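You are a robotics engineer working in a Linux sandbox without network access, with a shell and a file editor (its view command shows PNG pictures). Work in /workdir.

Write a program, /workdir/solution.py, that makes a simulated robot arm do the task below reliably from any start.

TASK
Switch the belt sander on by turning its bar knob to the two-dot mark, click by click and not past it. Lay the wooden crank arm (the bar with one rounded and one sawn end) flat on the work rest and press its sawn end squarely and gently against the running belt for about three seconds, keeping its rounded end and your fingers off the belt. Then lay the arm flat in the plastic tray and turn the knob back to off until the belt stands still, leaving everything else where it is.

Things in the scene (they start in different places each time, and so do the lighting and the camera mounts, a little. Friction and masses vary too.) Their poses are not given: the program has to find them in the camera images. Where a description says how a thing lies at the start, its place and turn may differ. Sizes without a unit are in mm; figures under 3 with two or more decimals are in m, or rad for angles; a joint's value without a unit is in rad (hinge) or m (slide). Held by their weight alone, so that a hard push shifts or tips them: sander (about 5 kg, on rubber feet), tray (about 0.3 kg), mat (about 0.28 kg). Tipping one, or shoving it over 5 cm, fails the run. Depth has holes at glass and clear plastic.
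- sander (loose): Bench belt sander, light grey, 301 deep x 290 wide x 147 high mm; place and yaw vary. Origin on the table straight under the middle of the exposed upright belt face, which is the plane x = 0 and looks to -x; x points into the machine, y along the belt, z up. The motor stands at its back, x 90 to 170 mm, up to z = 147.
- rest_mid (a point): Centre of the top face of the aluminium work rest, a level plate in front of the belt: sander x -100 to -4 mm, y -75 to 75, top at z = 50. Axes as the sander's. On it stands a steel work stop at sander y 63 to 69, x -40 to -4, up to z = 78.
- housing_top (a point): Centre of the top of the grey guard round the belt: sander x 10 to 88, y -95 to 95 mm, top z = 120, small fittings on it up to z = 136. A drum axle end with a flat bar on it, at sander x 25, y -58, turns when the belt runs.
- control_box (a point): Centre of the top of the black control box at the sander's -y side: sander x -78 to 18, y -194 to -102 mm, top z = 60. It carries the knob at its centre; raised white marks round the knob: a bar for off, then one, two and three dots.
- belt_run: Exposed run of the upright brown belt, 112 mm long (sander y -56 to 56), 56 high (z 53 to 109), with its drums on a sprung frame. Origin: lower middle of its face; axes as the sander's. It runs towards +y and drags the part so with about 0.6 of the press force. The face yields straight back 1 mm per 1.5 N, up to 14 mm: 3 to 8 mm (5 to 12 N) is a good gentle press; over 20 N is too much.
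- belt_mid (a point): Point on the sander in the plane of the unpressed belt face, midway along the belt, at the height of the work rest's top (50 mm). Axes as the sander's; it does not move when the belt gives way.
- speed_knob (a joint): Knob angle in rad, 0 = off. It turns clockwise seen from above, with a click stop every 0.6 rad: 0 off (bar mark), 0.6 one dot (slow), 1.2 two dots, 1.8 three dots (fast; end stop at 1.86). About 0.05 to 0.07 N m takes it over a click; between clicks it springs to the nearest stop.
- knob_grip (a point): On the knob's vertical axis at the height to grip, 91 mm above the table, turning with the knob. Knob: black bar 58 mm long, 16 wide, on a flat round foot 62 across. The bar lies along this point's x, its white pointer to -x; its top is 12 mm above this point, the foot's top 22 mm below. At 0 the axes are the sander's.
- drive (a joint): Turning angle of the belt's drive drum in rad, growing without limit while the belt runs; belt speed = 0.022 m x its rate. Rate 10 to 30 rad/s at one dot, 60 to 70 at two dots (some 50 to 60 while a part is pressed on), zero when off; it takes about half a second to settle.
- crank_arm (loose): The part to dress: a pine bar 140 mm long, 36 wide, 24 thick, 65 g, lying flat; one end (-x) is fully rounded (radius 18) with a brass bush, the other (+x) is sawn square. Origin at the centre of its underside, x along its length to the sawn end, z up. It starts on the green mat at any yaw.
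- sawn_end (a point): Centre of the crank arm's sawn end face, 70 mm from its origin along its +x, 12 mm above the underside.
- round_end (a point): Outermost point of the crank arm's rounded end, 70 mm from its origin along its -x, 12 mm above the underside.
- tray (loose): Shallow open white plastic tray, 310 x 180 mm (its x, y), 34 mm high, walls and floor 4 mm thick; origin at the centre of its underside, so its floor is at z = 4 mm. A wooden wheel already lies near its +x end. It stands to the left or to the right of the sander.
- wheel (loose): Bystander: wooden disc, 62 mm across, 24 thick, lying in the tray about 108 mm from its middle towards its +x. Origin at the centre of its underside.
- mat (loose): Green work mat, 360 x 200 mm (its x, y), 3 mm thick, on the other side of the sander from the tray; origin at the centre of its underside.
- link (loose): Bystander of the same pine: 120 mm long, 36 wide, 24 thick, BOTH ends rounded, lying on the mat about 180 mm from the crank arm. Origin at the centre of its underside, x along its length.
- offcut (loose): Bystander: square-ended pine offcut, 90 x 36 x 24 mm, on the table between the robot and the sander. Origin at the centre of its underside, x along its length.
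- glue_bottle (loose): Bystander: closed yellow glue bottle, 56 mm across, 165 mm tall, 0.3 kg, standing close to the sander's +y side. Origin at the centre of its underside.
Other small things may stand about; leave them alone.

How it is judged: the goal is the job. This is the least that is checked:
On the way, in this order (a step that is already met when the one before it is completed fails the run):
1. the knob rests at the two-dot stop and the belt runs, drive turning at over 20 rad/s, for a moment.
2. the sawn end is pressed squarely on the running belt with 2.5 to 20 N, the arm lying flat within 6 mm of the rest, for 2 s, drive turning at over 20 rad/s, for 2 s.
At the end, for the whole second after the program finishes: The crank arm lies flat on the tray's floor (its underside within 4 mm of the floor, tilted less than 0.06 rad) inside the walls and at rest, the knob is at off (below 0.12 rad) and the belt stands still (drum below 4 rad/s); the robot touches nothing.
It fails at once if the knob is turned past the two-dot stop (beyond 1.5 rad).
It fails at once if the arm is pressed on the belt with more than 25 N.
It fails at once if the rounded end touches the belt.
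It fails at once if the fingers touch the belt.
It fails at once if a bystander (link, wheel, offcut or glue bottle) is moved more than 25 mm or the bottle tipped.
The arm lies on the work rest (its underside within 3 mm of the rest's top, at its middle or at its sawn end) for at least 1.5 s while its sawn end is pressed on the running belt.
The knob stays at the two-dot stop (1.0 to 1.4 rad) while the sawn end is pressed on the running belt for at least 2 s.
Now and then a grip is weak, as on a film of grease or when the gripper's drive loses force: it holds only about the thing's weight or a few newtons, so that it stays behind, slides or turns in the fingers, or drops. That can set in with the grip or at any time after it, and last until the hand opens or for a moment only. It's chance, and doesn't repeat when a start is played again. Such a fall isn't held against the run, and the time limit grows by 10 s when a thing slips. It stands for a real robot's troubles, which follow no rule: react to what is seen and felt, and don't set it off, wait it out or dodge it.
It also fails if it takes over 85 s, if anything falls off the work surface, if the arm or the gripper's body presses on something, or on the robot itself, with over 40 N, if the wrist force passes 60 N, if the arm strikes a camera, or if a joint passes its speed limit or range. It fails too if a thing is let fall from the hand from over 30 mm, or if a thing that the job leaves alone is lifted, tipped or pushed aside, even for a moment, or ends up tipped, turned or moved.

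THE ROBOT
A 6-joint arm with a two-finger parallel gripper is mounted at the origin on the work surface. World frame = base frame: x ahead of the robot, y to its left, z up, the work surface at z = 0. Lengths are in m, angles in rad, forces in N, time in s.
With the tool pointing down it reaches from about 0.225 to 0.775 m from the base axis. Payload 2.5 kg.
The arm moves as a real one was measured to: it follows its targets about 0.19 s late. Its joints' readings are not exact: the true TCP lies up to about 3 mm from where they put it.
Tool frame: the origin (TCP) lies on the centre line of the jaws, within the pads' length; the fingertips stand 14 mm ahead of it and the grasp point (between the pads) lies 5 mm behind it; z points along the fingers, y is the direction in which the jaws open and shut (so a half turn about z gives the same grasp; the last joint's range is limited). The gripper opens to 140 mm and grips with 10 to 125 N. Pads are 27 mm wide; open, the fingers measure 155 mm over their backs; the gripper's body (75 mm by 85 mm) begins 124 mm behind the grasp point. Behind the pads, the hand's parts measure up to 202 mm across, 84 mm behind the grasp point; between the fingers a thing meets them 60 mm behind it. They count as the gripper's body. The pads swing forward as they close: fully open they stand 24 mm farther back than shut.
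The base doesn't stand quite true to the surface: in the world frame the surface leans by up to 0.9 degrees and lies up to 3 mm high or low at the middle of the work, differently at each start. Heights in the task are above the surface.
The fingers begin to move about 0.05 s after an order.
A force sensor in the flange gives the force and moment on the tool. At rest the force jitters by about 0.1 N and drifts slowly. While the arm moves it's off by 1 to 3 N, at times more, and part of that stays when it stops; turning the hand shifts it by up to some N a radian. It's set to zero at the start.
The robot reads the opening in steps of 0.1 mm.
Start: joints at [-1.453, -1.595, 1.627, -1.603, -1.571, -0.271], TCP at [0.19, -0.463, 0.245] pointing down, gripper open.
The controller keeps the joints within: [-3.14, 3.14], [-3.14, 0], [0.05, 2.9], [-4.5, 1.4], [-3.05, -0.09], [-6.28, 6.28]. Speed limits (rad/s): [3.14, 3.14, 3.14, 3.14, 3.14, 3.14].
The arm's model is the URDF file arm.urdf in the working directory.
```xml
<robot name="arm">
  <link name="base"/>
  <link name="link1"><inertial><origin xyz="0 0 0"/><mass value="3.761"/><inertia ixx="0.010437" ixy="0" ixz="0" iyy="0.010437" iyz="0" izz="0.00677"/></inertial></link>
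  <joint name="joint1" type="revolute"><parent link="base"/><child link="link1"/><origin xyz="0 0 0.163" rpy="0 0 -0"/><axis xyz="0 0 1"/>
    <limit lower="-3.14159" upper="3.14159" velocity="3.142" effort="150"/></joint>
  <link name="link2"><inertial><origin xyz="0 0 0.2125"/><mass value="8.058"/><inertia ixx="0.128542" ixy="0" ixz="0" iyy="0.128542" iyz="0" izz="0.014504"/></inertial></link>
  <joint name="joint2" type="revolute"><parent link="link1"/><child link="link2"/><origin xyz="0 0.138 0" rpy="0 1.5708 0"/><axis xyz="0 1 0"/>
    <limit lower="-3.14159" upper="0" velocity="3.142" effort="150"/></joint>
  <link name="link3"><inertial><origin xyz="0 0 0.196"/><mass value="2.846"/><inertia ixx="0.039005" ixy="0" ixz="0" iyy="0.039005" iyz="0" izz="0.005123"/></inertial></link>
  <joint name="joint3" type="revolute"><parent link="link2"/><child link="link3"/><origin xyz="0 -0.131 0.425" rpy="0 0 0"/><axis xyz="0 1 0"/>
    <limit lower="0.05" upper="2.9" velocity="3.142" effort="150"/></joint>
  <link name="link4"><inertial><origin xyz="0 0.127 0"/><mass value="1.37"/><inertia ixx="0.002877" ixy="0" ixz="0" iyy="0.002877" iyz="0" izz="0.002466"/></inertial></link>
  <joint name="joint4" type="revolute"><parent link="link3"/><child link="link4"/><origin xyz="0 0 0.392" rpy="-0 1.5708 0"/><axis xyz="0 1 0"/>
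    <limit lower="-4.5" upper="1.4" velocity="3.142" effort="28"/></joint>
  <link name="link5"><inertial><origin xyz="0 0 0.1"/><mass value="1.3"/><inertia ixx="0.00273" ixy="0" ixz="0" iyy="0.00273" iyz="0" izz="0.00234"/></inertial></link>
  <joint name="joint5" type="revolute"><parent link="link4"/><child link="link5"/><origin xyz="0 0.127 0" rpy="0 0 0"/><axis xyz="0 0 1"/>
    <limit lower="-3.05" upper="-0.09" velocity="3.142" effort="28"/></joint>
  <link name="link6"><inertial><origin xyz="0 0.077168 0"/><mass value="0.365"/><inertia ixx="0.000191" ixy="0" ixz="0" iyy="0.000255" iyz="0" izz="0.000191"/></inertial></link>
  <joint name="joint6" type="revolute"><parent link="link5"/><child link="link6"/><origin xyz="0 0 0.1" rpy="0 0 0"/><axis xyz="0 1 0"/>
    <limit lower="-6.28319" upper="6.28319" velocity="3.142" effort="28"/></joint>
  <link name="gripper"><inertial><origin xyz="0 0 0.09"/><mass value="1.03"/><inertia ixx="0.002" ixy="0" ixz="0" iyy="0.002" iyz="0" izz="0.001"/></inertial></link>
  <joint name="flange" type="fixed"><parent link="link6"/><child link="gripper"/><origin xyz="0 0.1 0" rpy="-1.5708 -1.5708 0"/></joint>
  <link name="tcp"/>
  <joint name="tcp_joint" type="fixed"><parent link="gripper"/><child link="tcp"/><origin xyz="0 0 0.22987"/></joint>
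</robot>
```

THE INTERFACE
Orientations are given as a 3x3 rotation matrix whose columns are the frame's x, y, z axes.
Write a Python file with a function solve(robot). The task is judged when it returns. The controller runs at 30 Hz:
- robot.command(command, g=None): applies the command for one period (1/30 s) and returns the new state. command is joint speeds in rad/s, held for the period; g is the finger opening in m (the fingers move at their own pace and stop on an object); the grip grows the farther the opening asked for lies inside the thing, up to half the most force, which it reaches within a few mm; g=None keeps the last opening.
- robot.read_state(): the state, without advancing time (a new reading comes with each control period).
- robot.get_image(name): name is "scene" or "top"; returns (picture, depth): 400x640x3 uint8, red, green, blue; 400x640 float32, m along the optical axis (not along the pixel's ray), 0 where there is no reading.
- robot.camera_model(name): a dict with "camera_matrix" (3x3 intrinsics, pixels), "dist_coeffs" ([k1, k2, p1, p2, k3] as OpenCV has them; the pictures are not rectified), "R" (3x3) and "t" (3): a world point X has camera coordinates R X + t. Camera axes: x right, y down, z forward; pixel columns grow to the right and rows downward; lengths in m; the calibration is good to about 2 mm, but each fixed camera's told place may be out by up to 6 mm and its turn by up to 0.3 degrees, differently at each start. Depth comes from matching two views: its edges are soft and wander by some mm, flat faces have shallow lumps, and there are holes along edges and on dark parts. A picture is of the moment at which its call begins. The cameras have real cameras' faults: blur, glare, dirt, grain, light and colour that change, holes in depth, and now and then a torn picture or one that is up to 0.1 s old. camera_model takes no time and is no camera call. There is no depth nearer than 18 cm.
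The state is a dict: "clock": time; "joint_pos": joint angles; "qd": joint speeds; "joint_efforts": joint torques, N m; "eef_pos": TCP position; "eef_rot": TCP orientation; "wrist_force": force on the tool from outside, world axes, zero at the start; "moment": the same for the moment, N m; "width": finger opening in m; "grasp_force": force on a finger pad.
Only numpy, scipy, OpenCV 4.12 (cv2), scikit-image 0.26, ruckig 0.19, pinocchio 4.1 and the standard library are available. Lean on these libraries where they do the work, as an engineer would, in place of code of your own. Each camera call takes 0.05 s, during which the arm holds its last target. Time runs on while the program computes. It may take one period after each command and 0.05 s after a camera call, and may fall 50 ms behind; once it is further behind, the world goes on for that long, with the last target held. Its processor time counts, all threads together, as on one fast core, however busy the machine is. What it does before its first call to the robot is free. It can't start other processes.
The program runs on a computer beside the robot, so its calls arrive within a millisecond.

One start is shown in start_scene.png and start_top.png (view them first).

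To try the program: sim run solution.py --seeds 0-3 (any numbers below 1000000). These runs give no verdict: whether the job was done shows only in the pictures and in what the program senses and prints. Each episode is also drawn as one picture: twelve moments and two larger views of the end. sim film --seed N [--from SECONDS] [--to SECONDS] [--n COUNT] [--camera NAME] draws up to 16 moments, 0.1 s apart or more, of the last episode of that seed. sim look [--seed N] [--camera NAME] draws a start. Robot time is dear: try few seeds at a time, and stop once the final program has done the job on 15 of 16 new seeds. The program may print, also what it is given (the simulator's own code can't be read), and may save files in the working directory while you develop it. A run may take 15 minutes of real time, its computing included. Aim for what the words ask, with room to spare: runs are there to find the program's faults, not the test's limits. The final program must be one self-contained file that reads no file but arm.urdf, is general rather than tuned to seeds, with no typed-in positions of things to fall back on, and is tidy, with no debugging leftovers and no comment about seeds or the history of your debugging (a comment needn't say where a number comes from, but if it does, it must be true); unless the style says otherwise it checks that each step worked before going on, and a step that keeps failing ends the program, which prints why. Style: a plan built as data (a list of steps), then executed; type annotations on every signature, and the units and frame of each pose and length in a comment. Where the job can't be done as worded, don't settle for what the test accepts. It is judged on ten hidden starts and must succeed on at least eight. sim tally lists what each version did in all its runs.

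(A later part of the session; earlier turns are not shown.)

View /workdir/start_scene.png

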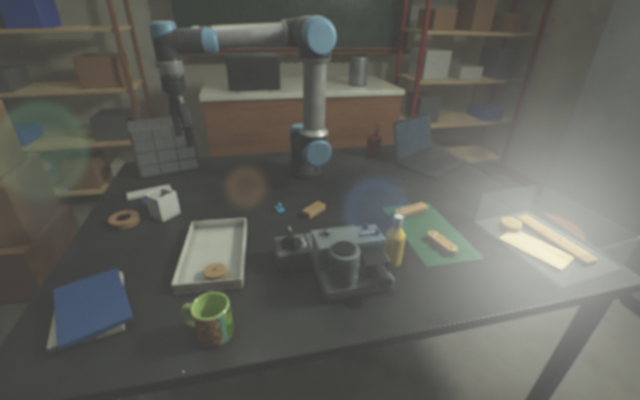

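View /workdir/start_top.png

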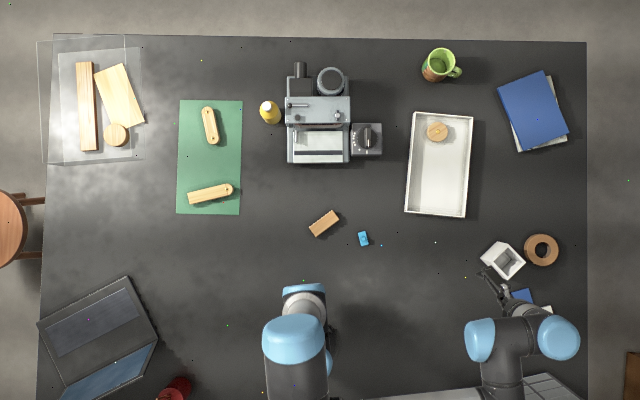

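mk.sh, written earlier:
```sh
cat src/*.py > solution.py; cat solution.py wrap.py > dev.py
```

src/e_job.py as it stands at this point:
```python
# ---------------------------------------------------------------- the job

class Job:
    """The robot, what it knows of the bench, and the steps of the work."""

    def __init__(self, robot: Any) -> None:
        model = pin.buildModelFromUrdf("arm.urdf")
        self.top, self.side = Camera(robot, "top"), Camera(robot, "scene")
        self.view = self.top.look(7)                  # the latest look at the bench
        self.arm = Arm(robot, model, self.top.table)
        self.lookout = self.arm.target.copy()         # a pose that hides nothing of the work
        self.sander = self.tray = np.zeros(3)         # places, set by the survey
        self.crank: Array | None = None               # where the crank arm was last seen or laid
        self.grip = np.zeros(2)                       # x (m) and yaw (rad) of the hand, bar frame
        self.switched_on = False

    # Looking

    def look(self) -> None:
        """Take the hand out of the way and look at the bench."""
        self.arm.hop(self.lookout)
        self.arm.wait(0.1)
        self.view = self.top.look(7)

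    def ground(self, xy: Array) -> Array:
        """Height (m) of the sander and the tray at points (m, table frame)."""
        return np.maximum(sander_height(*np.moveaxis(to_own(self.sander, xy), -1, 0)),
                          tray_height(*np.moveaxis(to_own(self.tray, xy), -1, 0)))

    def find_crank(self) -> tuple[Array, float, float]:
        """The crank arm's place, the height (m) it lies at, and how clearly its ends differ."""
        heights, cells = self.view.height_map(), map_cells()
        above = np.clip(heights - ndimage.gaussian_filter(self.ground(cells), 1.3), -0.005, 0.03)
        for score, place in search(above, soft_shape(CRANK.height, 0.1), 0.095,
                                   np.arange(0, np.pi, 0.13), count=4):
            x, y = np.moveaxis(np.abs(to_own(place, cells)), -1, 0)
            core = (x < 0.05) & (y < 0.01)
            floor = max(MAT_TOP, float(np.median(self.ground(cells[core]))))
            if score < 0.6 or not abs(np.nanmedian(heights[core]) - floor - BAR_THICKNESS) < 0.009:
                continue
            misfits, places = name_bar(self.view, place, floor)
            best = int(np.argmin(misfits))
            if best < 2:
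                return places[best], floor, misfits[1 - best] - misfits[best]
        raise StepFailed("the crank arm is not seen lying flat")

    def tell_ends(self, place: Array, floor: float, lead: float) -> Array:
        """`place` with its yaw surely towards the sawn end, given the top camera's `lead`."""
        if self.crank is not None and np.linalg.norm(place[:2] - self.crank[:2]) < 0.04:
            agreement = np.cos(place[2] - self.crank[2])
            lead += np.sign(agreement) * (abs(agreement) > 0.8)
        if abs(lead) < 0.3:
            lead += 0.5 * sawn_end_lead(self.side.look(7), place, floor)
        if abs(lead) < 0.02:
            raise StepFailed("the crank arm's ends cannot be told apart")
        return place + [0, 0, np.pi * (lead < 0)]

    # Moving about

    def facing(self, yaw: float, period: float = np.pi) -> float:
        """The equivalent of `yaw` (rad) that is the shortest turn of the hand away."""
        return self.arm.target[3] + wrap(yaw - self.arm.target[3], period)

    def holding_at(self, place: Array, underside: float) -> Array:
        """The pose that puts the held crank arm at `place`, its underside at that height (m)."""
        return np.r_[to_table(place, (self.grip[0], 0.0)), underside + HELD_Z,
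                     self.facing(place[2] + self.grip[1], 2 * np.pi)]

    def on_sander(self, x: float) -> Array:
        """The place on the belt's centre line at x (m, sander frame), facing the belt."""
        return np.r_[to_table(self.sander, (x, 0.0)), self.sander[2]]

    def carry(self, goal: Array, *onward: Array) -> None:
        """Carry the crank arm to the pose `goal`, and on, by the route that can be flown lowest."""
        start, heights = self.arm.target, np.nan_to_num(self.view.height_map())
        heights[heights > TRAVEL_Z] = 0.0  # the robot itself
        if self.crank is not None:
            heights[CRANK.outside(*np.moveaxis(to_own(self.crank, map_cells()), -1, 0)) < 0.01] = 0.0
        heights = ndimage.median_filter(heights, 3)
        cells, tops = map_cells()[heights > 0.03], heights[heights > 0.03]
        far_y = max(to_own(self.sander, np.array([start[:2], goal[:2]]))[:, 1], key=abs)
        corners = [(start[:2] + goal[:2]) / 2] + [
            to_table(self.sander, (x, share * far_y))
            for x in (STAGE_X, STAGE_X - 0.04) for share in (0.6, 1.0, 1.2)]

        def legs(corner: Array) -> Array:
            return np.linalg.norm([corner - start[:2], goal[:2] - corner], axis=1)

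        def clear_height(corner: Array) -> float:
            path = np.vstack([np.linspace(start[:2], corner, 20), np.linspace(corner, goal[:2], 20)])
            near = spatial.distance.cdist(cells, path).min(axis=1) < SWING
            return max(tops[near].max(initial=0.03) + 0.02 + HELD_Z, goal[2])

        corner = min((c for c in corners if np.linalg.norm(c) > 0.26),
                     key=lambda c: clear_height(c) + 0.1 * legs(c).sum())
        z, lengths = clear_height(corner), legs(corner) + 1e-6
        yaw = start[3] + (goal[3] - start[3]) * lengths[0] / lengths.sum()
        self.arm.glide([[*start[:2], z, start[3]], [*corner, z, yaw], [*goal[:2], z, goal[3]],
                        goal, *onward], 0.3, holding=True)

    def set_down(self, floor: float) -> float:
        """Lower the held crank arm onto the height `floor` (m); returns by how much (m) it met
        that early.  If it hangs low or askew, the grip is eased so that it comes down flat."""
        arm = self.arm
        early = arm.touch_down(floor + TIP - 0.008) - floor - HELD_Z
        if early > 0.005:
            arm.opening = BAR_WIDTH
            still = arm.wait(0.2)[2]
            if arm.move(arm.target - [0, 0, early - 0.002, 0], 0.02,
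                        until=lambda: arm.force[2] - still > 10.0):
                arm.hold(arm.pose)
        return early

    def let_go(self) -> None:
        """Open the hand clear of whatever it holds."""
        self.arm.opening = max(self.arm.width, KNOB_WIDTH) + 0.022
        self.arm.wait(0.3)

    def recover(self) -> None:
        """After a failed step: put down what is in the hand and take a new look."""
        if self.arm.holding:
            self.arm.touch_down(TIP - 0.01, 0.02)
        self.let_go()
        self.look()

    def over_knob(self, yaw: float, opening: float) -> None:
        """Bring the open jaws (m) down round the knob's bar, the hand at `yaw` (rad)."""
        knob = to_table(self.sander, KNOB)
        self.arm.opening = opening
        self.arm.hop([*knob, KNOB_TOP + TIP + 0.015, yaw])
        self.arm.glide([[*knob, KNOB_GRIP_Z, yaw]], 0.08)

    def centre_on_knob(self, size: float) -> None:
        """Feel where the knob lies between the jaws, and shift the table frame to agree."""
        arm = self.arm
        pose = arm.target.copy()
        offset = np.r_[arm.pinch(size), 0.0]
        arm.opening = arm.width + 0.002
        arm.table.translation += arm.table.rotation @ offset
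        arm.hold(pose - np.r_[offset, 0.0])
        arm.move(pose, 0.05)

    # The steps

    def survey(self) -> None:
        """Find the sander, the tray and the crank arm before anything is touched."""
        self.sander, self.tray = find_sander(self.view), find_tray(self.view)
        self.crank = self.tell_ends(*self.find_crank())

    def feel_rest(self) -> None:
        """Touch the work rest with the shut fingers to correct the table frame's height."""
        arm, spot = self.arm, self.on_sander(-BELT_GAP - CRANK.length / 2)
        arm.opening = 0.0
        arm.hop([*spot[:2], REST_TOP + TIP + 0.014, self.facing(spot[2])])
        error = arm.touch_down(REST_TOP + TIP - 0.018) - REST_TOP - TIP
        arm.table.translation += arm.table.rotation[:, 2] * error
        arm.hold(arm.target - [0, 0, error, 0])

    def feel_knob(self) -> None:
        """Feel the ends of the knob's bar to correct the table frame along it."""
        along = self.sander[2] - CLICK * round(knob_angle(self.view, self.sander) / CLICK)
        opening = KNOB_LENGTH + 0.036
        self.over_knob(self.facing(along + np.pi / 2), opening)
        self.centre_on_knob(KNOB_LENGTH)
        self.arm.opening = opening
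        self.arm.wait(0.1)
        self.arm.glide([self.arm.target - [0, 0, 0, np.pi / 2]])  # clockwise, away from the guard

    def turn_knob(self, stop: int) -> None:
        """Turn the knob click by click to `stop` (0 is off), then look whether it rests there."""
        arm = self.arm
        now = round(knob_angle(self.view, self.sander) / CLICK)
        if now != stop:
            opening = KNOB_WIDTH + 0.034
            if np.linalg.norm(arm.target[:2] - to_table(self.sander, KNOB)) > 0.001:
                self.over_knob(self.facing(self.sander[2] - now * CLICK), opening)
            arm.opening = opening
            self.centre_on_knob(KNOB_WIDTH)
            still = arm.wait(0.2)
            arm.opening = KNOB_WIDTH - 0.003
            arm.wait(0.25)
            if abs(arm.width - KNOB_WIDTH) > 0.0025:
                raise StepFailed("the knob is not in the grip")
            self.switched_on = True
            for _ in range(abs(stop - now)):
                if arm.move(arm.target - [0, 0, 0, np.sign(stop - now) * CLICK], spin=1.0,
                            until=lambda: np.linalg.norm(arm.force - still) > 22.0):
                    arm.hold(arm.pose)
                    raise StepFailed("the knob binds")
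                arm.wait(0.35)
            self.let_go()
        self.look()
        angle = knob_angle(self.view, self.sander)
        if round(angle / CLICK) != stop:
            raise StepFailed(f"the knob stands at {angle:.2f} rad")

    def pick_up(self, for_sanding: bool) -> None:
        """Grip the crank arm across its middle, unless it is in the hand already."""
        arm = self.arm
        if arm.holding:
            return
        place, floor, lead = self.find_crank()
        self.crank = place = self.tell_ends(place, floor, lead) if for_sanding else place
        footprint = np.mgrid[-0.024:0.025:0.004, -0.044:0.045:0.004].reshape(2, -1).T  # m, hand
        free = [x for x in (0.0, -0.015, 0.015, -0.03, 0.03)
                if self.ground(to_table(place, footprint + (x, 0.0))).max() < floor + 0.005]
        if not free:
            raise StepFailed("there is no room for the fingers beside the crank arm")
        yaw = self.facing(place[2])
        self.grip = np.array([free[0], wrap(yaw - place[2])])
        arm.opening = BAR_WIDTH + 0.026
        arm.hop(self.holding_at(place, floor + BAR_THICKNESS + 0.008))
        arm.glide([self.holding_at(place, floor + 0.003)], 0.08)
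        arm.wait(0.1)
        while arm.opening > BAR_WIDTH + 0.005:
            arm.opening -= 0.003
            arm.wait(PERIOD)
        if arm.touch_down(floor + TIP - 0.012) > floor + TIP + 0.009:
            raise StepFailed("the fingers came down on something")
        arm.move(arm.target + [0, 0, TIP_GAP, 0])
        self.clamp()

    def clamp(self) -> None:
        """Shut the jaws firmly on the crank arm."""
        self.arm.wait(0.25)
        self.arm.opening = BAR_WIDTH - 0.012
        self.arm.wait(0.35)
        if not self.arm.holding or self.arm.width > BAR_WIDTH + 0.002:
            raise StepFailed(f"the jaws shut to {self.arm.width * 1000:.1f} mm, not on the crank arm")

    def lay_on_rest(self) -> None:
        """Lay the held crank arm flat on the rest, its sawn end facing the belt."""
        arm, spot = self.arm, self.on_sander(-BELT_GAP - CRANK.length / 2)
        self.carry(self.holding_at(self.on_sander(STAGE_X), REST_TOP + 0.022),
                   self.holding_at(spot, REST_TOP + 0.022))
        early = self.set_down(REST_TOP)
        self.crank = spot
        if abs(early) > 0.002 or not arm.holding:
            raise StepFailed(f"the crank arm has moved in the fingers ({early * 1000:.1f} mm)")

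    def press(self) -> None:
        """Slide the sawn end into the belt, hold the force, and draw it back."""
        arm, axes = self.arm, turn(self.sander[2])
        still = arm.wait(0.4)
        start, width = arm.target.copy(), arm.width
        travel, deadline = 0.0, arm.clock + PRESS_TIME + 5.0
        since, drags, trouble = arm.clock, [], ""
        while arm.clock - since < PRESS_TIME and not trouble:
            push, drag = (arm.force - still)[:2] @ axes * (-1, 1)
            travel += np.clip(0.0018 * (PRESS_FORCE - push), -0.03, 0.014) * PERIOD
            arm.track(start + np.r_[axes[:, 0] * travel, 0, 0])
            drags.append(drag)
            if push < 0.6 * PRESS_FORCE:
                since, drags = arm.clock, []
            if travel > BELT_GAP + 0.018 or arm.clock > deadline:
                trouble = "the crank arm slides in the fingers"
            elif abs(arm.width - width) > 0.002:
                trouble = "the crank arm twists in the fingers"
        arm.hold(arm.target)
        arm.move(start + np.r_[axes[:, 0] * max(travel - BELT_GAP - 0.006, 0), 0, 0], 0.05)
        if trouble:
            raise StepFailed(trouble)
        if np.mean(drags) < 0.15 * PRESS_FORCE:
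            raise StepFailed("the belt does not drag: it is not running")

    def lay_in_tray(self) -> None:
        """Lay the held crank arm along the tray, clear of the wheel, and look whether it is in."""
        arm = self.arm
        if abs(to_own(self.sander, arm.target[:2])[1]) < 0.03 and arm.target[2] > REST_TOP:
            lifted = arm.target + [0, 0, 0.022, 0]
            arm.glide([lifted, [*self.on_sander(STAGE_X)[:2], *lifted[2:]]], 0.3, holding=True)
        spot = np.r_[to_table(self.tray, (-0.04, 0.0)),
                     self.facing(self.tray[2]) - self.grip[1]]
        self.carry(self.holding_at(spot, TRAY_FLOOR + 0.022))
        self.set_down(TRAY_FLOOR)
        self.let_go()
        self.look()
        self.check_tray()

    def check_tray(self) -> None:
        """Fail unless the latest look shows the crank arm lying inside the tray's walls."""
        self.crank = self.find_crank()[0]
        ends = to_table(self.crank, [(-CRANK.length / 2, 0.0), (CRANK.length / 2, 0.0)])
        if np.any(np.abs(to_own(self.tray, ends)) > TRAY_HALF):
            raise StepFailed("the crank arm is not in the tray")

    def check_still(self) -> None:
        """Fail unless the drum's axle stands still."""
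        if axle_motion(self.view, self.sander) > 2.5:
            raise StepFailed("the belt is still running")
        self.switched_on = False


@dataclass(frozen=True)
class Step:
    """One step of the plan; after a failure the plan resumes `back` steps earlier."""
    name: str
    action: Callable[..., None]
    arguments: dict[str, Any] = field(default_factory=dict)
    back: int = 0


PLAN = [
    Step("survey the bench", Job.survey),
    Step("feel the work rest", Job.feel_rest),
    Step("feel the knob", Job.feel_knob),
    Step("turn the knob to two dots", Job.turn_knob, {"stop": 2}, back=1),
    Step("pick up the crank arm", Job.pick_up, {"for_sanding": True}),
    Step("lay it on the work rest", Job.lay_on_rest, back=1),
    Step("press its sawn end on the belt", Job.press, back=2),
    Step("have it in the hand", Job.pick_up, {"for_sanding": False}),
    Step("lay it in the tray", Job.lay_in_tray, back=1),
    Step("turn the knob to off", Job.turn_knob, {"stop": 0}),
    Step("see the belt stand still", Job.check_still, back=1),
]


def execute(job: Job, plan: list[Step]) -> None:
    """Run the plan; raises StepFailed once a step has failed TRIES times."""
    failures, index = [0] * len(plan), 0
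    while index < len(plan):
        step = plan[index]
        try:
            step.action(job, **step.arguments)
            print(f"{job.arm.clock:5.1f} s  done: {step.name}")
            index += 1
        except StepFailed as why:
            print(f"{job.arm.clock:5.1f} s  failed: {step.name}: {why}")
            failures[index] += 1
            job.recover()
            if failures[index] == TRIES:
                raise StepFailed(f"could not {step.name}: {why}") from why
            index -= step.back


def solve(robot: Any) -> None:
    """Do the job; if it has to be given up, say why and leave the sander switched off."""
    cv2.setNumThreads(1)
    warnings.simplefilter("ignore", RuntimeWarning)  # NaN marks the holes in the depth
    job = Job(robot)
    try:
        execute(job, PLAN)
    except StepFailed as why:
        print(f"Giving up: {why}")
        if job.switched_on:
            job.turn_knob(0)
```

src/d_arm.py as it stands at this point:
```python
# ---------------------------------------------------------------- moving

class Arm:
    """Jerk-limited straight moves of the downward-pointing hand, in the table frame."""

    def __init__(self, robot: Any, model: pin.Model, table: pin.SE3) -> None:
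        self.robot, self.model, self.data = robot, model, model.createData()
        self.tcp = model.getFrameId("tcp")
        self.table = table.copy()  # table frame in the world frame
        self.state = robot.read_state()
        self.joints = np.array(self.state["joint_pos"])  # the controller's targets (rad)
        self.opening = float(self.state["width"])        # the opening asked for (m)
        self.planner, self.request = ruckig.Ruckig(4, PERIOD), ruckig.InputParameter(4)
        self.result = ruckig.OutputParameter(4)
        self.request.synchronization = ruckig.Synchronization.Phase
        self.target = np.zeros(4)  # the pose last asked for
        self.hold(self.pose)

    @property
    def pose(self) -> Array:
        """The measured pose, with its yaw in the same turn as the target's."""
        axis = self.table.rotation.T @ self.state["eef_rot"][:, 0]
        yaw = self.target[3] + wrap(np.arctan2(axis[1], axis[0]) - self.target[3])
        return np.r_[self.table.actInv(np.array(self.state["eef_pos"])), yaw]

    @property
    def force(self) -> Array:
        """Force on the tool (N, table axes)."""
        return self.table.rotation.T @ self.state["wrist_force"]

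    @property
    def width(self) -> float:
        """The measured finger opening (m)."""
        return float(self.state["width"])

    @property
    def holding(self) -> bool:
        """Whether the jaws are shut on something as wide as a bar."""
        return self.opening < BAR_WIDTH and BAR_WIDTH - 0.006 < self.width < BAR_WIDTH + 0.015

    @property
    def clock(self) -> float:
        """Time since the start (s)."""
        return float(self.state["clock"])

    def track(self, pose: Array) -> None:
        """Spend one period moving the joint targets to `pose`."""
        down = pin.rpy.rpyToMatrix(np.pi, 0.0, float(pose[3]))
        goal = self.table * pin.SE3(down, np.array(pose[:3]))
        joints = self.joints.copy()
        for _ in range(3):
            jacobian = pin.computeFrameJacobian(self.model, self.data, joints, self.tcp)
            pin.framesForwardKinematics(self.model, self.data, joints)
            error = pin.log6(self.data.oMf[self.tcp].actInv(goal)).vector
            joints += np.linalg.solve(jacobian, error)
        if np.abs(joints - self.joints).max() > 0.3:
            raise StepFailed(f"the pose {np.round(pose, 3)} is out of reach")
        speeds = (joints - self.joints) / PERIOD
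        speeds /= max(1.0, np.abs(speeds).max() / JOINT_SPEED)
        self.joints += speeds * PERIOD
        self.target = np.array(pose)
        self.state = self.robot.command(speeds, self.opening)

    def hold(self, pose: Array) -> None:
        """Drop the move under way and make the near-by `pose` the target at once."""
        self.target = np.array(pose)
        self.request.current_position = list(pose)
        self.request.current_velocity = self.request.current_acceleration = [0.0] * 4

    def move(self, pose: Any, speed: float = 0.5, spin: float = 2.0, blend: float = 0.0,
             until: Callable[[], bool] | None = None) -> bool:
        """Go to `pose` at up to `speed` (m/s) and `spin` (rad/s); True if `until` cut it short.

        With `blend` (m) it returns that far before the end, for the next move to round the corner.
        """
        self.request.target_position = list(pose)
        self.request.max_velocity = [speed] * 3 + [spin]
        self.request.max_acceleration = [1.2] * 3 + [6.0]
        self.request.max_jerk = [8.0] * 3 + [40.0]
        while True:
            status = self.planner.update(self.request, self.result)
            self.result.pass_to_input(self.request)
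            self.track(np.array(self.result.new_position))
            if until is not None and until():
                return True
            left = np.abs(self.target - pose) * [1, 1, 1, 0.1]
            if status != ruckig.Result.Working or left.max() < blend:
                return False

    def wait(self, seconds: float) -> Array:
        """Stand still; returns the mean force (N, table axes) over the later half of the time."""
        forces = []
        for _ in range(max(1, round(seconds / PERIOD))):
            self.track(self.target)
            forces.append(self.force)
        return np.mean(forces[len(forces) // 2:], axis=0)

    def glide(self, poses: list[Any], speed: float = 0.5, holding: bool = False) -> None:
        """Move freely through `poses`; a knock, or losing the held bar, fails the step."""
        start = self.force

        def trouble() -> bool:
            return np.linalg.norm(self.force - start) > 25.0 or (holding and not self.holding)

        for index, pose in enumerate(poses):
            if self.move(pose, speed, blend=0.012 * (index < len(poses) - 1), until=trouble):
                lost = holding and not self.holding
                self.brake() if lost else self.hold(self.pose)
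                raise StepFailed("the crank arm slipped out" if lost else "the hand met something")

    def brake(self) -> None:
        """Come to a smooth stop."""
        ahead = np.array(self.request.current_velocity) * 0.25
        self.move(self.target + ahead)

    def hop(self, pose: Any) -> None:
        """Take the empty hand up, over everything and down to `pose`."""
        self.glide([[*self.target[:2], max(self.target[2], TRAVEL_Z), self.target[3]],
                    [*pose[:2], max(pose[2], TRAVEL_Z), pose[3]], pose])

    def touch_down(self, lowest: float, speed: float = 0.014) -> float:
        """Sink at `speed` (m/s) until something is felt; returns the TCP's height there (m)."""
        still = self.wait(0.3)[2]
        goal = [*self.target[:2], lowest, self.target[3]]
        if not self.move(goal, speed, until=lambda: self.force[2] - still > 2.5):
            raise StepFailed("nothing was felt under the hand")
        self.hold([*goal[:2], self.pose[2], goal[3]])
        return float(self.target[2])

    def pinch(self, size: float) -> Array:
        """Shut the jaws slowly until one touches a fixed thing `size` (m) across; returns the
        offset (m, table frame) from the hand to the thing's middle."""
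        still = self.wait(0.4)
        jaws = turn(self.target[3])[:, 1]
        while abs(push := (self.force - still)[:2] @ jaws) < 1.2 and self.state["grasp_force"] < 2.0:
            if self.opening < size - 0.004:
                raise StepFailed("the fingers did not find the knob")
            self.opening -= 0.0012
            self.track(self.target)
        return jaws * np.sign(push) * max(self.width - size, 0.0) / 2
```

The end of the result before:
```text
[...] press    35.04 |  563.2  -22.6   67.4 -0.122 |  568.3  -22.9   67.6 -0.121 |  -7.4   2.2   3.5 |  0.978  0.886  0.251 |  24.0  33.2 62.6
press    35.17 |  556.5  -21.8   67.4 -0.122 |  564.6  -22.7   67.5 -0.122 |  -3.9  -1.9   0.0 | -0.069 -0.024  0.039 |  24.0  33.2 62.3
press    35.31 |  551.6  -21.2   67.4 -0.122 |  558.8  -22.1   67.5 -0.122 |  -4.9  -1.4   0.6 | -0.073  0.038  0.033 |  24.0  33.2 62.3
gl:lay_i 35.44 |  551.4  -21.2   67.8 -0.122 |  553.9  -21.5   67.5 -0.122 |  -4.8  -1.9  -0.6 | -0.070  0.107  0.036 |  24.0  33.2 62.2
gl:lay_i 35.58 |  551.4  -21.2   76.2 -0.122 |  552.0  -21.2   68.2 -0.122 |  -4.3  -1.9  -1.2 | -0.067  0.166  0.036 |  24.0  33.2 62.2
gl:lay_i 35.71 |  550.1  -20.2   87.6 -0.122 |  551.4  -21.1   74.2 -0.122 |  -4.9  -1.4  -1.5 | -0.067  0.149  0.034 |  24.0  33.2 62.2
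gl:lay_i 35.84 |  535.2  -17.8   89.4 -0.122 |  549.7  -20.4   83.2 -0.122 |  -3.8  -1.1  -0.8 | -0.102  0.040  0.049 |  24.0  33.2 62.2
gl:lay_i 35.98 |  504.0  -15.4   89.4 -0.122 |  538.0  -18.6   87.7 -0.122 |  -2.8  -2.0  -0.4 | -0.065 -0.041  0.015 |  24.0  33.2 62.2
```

```bash
cd /workdir; cat > ed.py <<'E'
def sub(p,a,b):
    p='/workdir/src/'+p
    s=open(p).read();assert s.count(a)==1,(s.count(a),a);open(p,'w').write(s.replace(a,b))
E
python3 - <<'E'
from ed import sub
sub('b_const.py','TIP_GAP =','LOOKOUT = (0.33, -0.50, 0.245, -1.2)   # pose in which the arm hides nothing of the work\nTIP_GAP =')
sub('b_const.py','TRIES =','SEAT_FORCE = 1.5                       # N with which the bar is kept down on the rest\nTRIES =')
sub('e_job.py','''        self.lookout = self.arm.target.copy()         # a pose that hides nothing of the work
''','')
sub('e_job.py','self.arm.hop(self.lookout)','self.arm.hop(LOOKOUT)')
sub('d_arm.py','[1.2] * 3 + [6.0]','[1.6] * 3 + [8.0]')
sub('d_arm.py','[8.0] * 3 + [40.0]','[12.0] * 3 + [60.0]')
sub('d_arm.py','''        self.target = np.zeros(4)  # the pose last asked for
''','''        self.target = np.zeros(4)    # the pose last asked for
        self.unloaded = np.zeros(3)  # the force reading (N) just before the last touch
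''')
sub('d_arm.py','speed: float = 0.014','speed: float = 0.011')
sub('d_arm.py','''        still = self.wait(0.3)[2]
''','''        self.unloaded = self.wait(0.35)
''')
sub('d_arm.py','self.force[2] - still > 2.5','self.force[2] - self.unloaded[2] > 2.5')
sub('e_job.py','''        still = arm.wait(0.4)
        start, width = arm.target.copy(), arm.width
        travel, deadline = 0.0, arm.clock + PRESS_TIME + 5.0
''','''        arm.wait(0.3)
        start, width = arm.target.copy(), arm.width
        travel, rise = 0.0, 0.0  # m from the start, towards the belt and up
        deadline = arm.clock + PRESS_TIME + 5.0
''')
sub('e_job.py','''            push, drag = (arm.force - still)[:2] @ axes * (-1, 1)
''','''            load = arm.force - arm.unloaded
            push, drag = load[:2] @ axes * (-1, 1)
''')
sub('e_job.py','''            arm.track(start + np.r_[axes[:, 0] * travel, 0, 0])
''','''            rise = np.clip(rise + 0.0003 * (load[2] - SEAT_FORCE) * PERIOD, -0.0005, 0.0012)
            arm.track(start + np.r_[axes[:, 0] * travel, rise, 0])
''')
E
sh mk.sh; sim run dev.py --seeds 1-4
```

```text
seed 1: ran (70.1 s, 1.88 s of it while the program computed)
  peaks (forces smoothed over 0.04 s; joint_speed as a share of its limit): {'wrist_N': 23.61, 'joint_speed': 0.8}
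  printed:
            . find_sander [0.482 0.079 0.111]
            . find_crank ([0.504, 0.376, 4.482], 0.003, 1.05)
      0.6 s  done: survey the bench
            . touch_down 61.0
      5.3 s  done: feel the work rest
            . pinch [2.  0.2]
     11.0 s  done: feel the knob
            . pinch [  1.2 -10.6]
            . look knob 1.31 axle 3.87
     17.8 s  done: turn the knob to two dots
            . find_crank ([0.504, 0.376, 4.481], 0.003, 1.07)
            . touch_down 15.5
     24.5 s  done: pick up the crank arm
            . touch_down 66.4
            . set_down -1.6
     29.9 s  done: lay it on the work rest
     32.4 s  failed: press its sawn end on the belt: the crank arm twists in the fingers
            . touch_down 65.9
            . look knob 1.34 axle 9.45
            . find_crank ([0.398, 0.071, 0.109], 0.05, 0.26)
            . touch_down 63.1
     41.4 s  done: pick up the crank arm
            . touch_down 67.4
            . set_down -0.6
     46.1 s  done: lay it on the work rest
     51.2 s  done: press its sawn end on the belt
     51.2 s  done: have it in the hand
            . touch_down 23.3
            . set_down 1.3
            . look knob 1.30 axle 10.12
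            . find_crank ([0.341, -0.318, -0.019], 0.004, 0.78)
     58.8 s  done: lay it in the tray
            . pinch [0. 0.]
            . look knob -0.04 axle 0.63
     68.5 s  done: turn the knob to off
     68.5 s  done: see the belt stand still
    log logs/4150705246
seed 2: ran (54.02 s, 1.12 s of it while the program computed)
  peaks (forces smoothed over 0.04 s; joint_speed as a share of its limit): {'wrist_N': 19.62, 'joint_speed': 0.79}
  printed:
            . find_sander [ 0.601  0.058 -0.097]
            . find_crank ([0.416, 0.403, 3.662], 0.003, 0.88)
      0.5 s  done: survey the bench
            . touch_down 58.7
      5.3 s  done: feel the work rest
            . pinch [-6.8  0.7]
     10.8 s  done: feel the knob
            . pinch [-0.2 -2.2]
            . look knob 1.17 axle 2.72
     18.1 s  done: turn the knob to two dots
            . find_crank ([0.416, 0.403, 3.662], 0.003, 0.89)
            . touch_down 16.2
     24.7 s  done: pick up the crank arm
            . touch_down 67.4
            . set_down -0.6
     30.1 s  done: lay it on the work rest
     35.2 s  done: press its sawn end on the belt
     35.2 s  done: have it in the hand
            . touch_down 21.8
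            . set_down -0.2
            . look knob 1.17 axle 3.60
            . find_crank ([0.467, -0.296, 6.189], 0.004, 0.62)
     42.8 s  done: lay it in the tray
            . pinch [-0. -0.]
            . look knob -0.09 axle 1.07
     52.3 s  done: turn the knob to off
     52.3 s  done: see the belt stand still
    log logs/4025847208
seed 3: ran (54.25 s, 1.38 s of it while the program computed)
  peaks (forces smoothed over 0.04 s; joint_speed as a share of its limit): {'wrist_N': 19.06, 'joint_speed': 0.77}
  printed:
            . find_sander [0.56  0.006 0.021]
            . find_crank ([0.548, 0.351, 2.819], 0.003, 1.07)
      0.5 s  done: survey the bench
            . touch_down 60.9
      5.1 s  done: feel the work rest
            . pinch [-0.2 -0. ]
     10.8 s  done: feel the knob
            . pinch [-0.1  3.5]
            . look knob 1.28 axle 5.43
     18.0 s  done: turn the knob to two dots
            . find_crank ([0.548, 0.351, 2.819], 0.003, 1.06)
            . touch_down 18.0
     24.3 s  done: pick up the crank arm
            . touch_down 67.4
            . set_down -0.6
     29.9 s  done: lay it on the work rest
     35.0 s  done: press its sawn end on the belt
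     35.0 s  done: have it in the hand
            . touch_down 20.1
            . set_down -1.9
            . look knob 1.27 axle 7.66
            . find_crank ([0.442, -0.366, -0.061], 0.004, 1.13)
     43.2 s  done: lay it in the tray
            . pinch [-0. -0.]
            . look knob -0.00 axle 0.73
     52.5 s  done: turn the knob to off
     52.5 s  done: see the belt stand still
    log logs/4020996518
seed 4: ran (53.33 s, 1.4 s of it while the program computed)
  peaks (forces smoothed over 0.04 s; joint_speed as a share of its limit): {'wrist_N': 18.86, 'joint_speed': 0.78}
  printed:
            . find_sander [ 0.66   0.012 -0.107]
            . find_crank ([0.454, 0.319, 0.833], 0.003, 1.36)
      0.5 s  done: survey the bench
            . touch_down 69.4
      4.4 s  done: feel the work rest
            . pinch [ 4.4 -0.5]
     10.0 s  done: feel the knob
            . pinch [-0. -0.]
            . look knob 1.16 axle 2.81
     17.3 s  done: turn the knob to two dots
            . find_crank ([0.454, 0.319, 0.833], 0.003, 1.25)
            . touch_down 15.4
     23.8 s  done: pick up the crank arm
            . touch_down 67.2
            . set_down -0.8
     28.8 s  done: lay it on the work rest
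     34.1 s  done: press its sawn end on the belt
     34.1 s  done: have it in the hand
            . touch_down 21.4
            . set_down -0.6
            . look knob 1.17 axle 6.70
            . find_crank ([0.507, -0.353, 6.197], 0.004, 1.6)
     42.2 s  done: lay it in the tray
            . pinch [0. 0.]
            . look knob 0.03 axle 0.80
     51.6 s  done: turn the knob to off
     51.6 s  done: see the belt stand still
    log logs/4034295095
seed 1 drawn, picture: /workdir/pics/film_19_1.png
seed 2 drawn, picture: /workdir/pics/film_19_2.png
seed 3 drawn, picture: /workdir/pics/film_19_3.png
seed 4 drawn, picture: /workdir/pics/film_19_4.png
4 run
```

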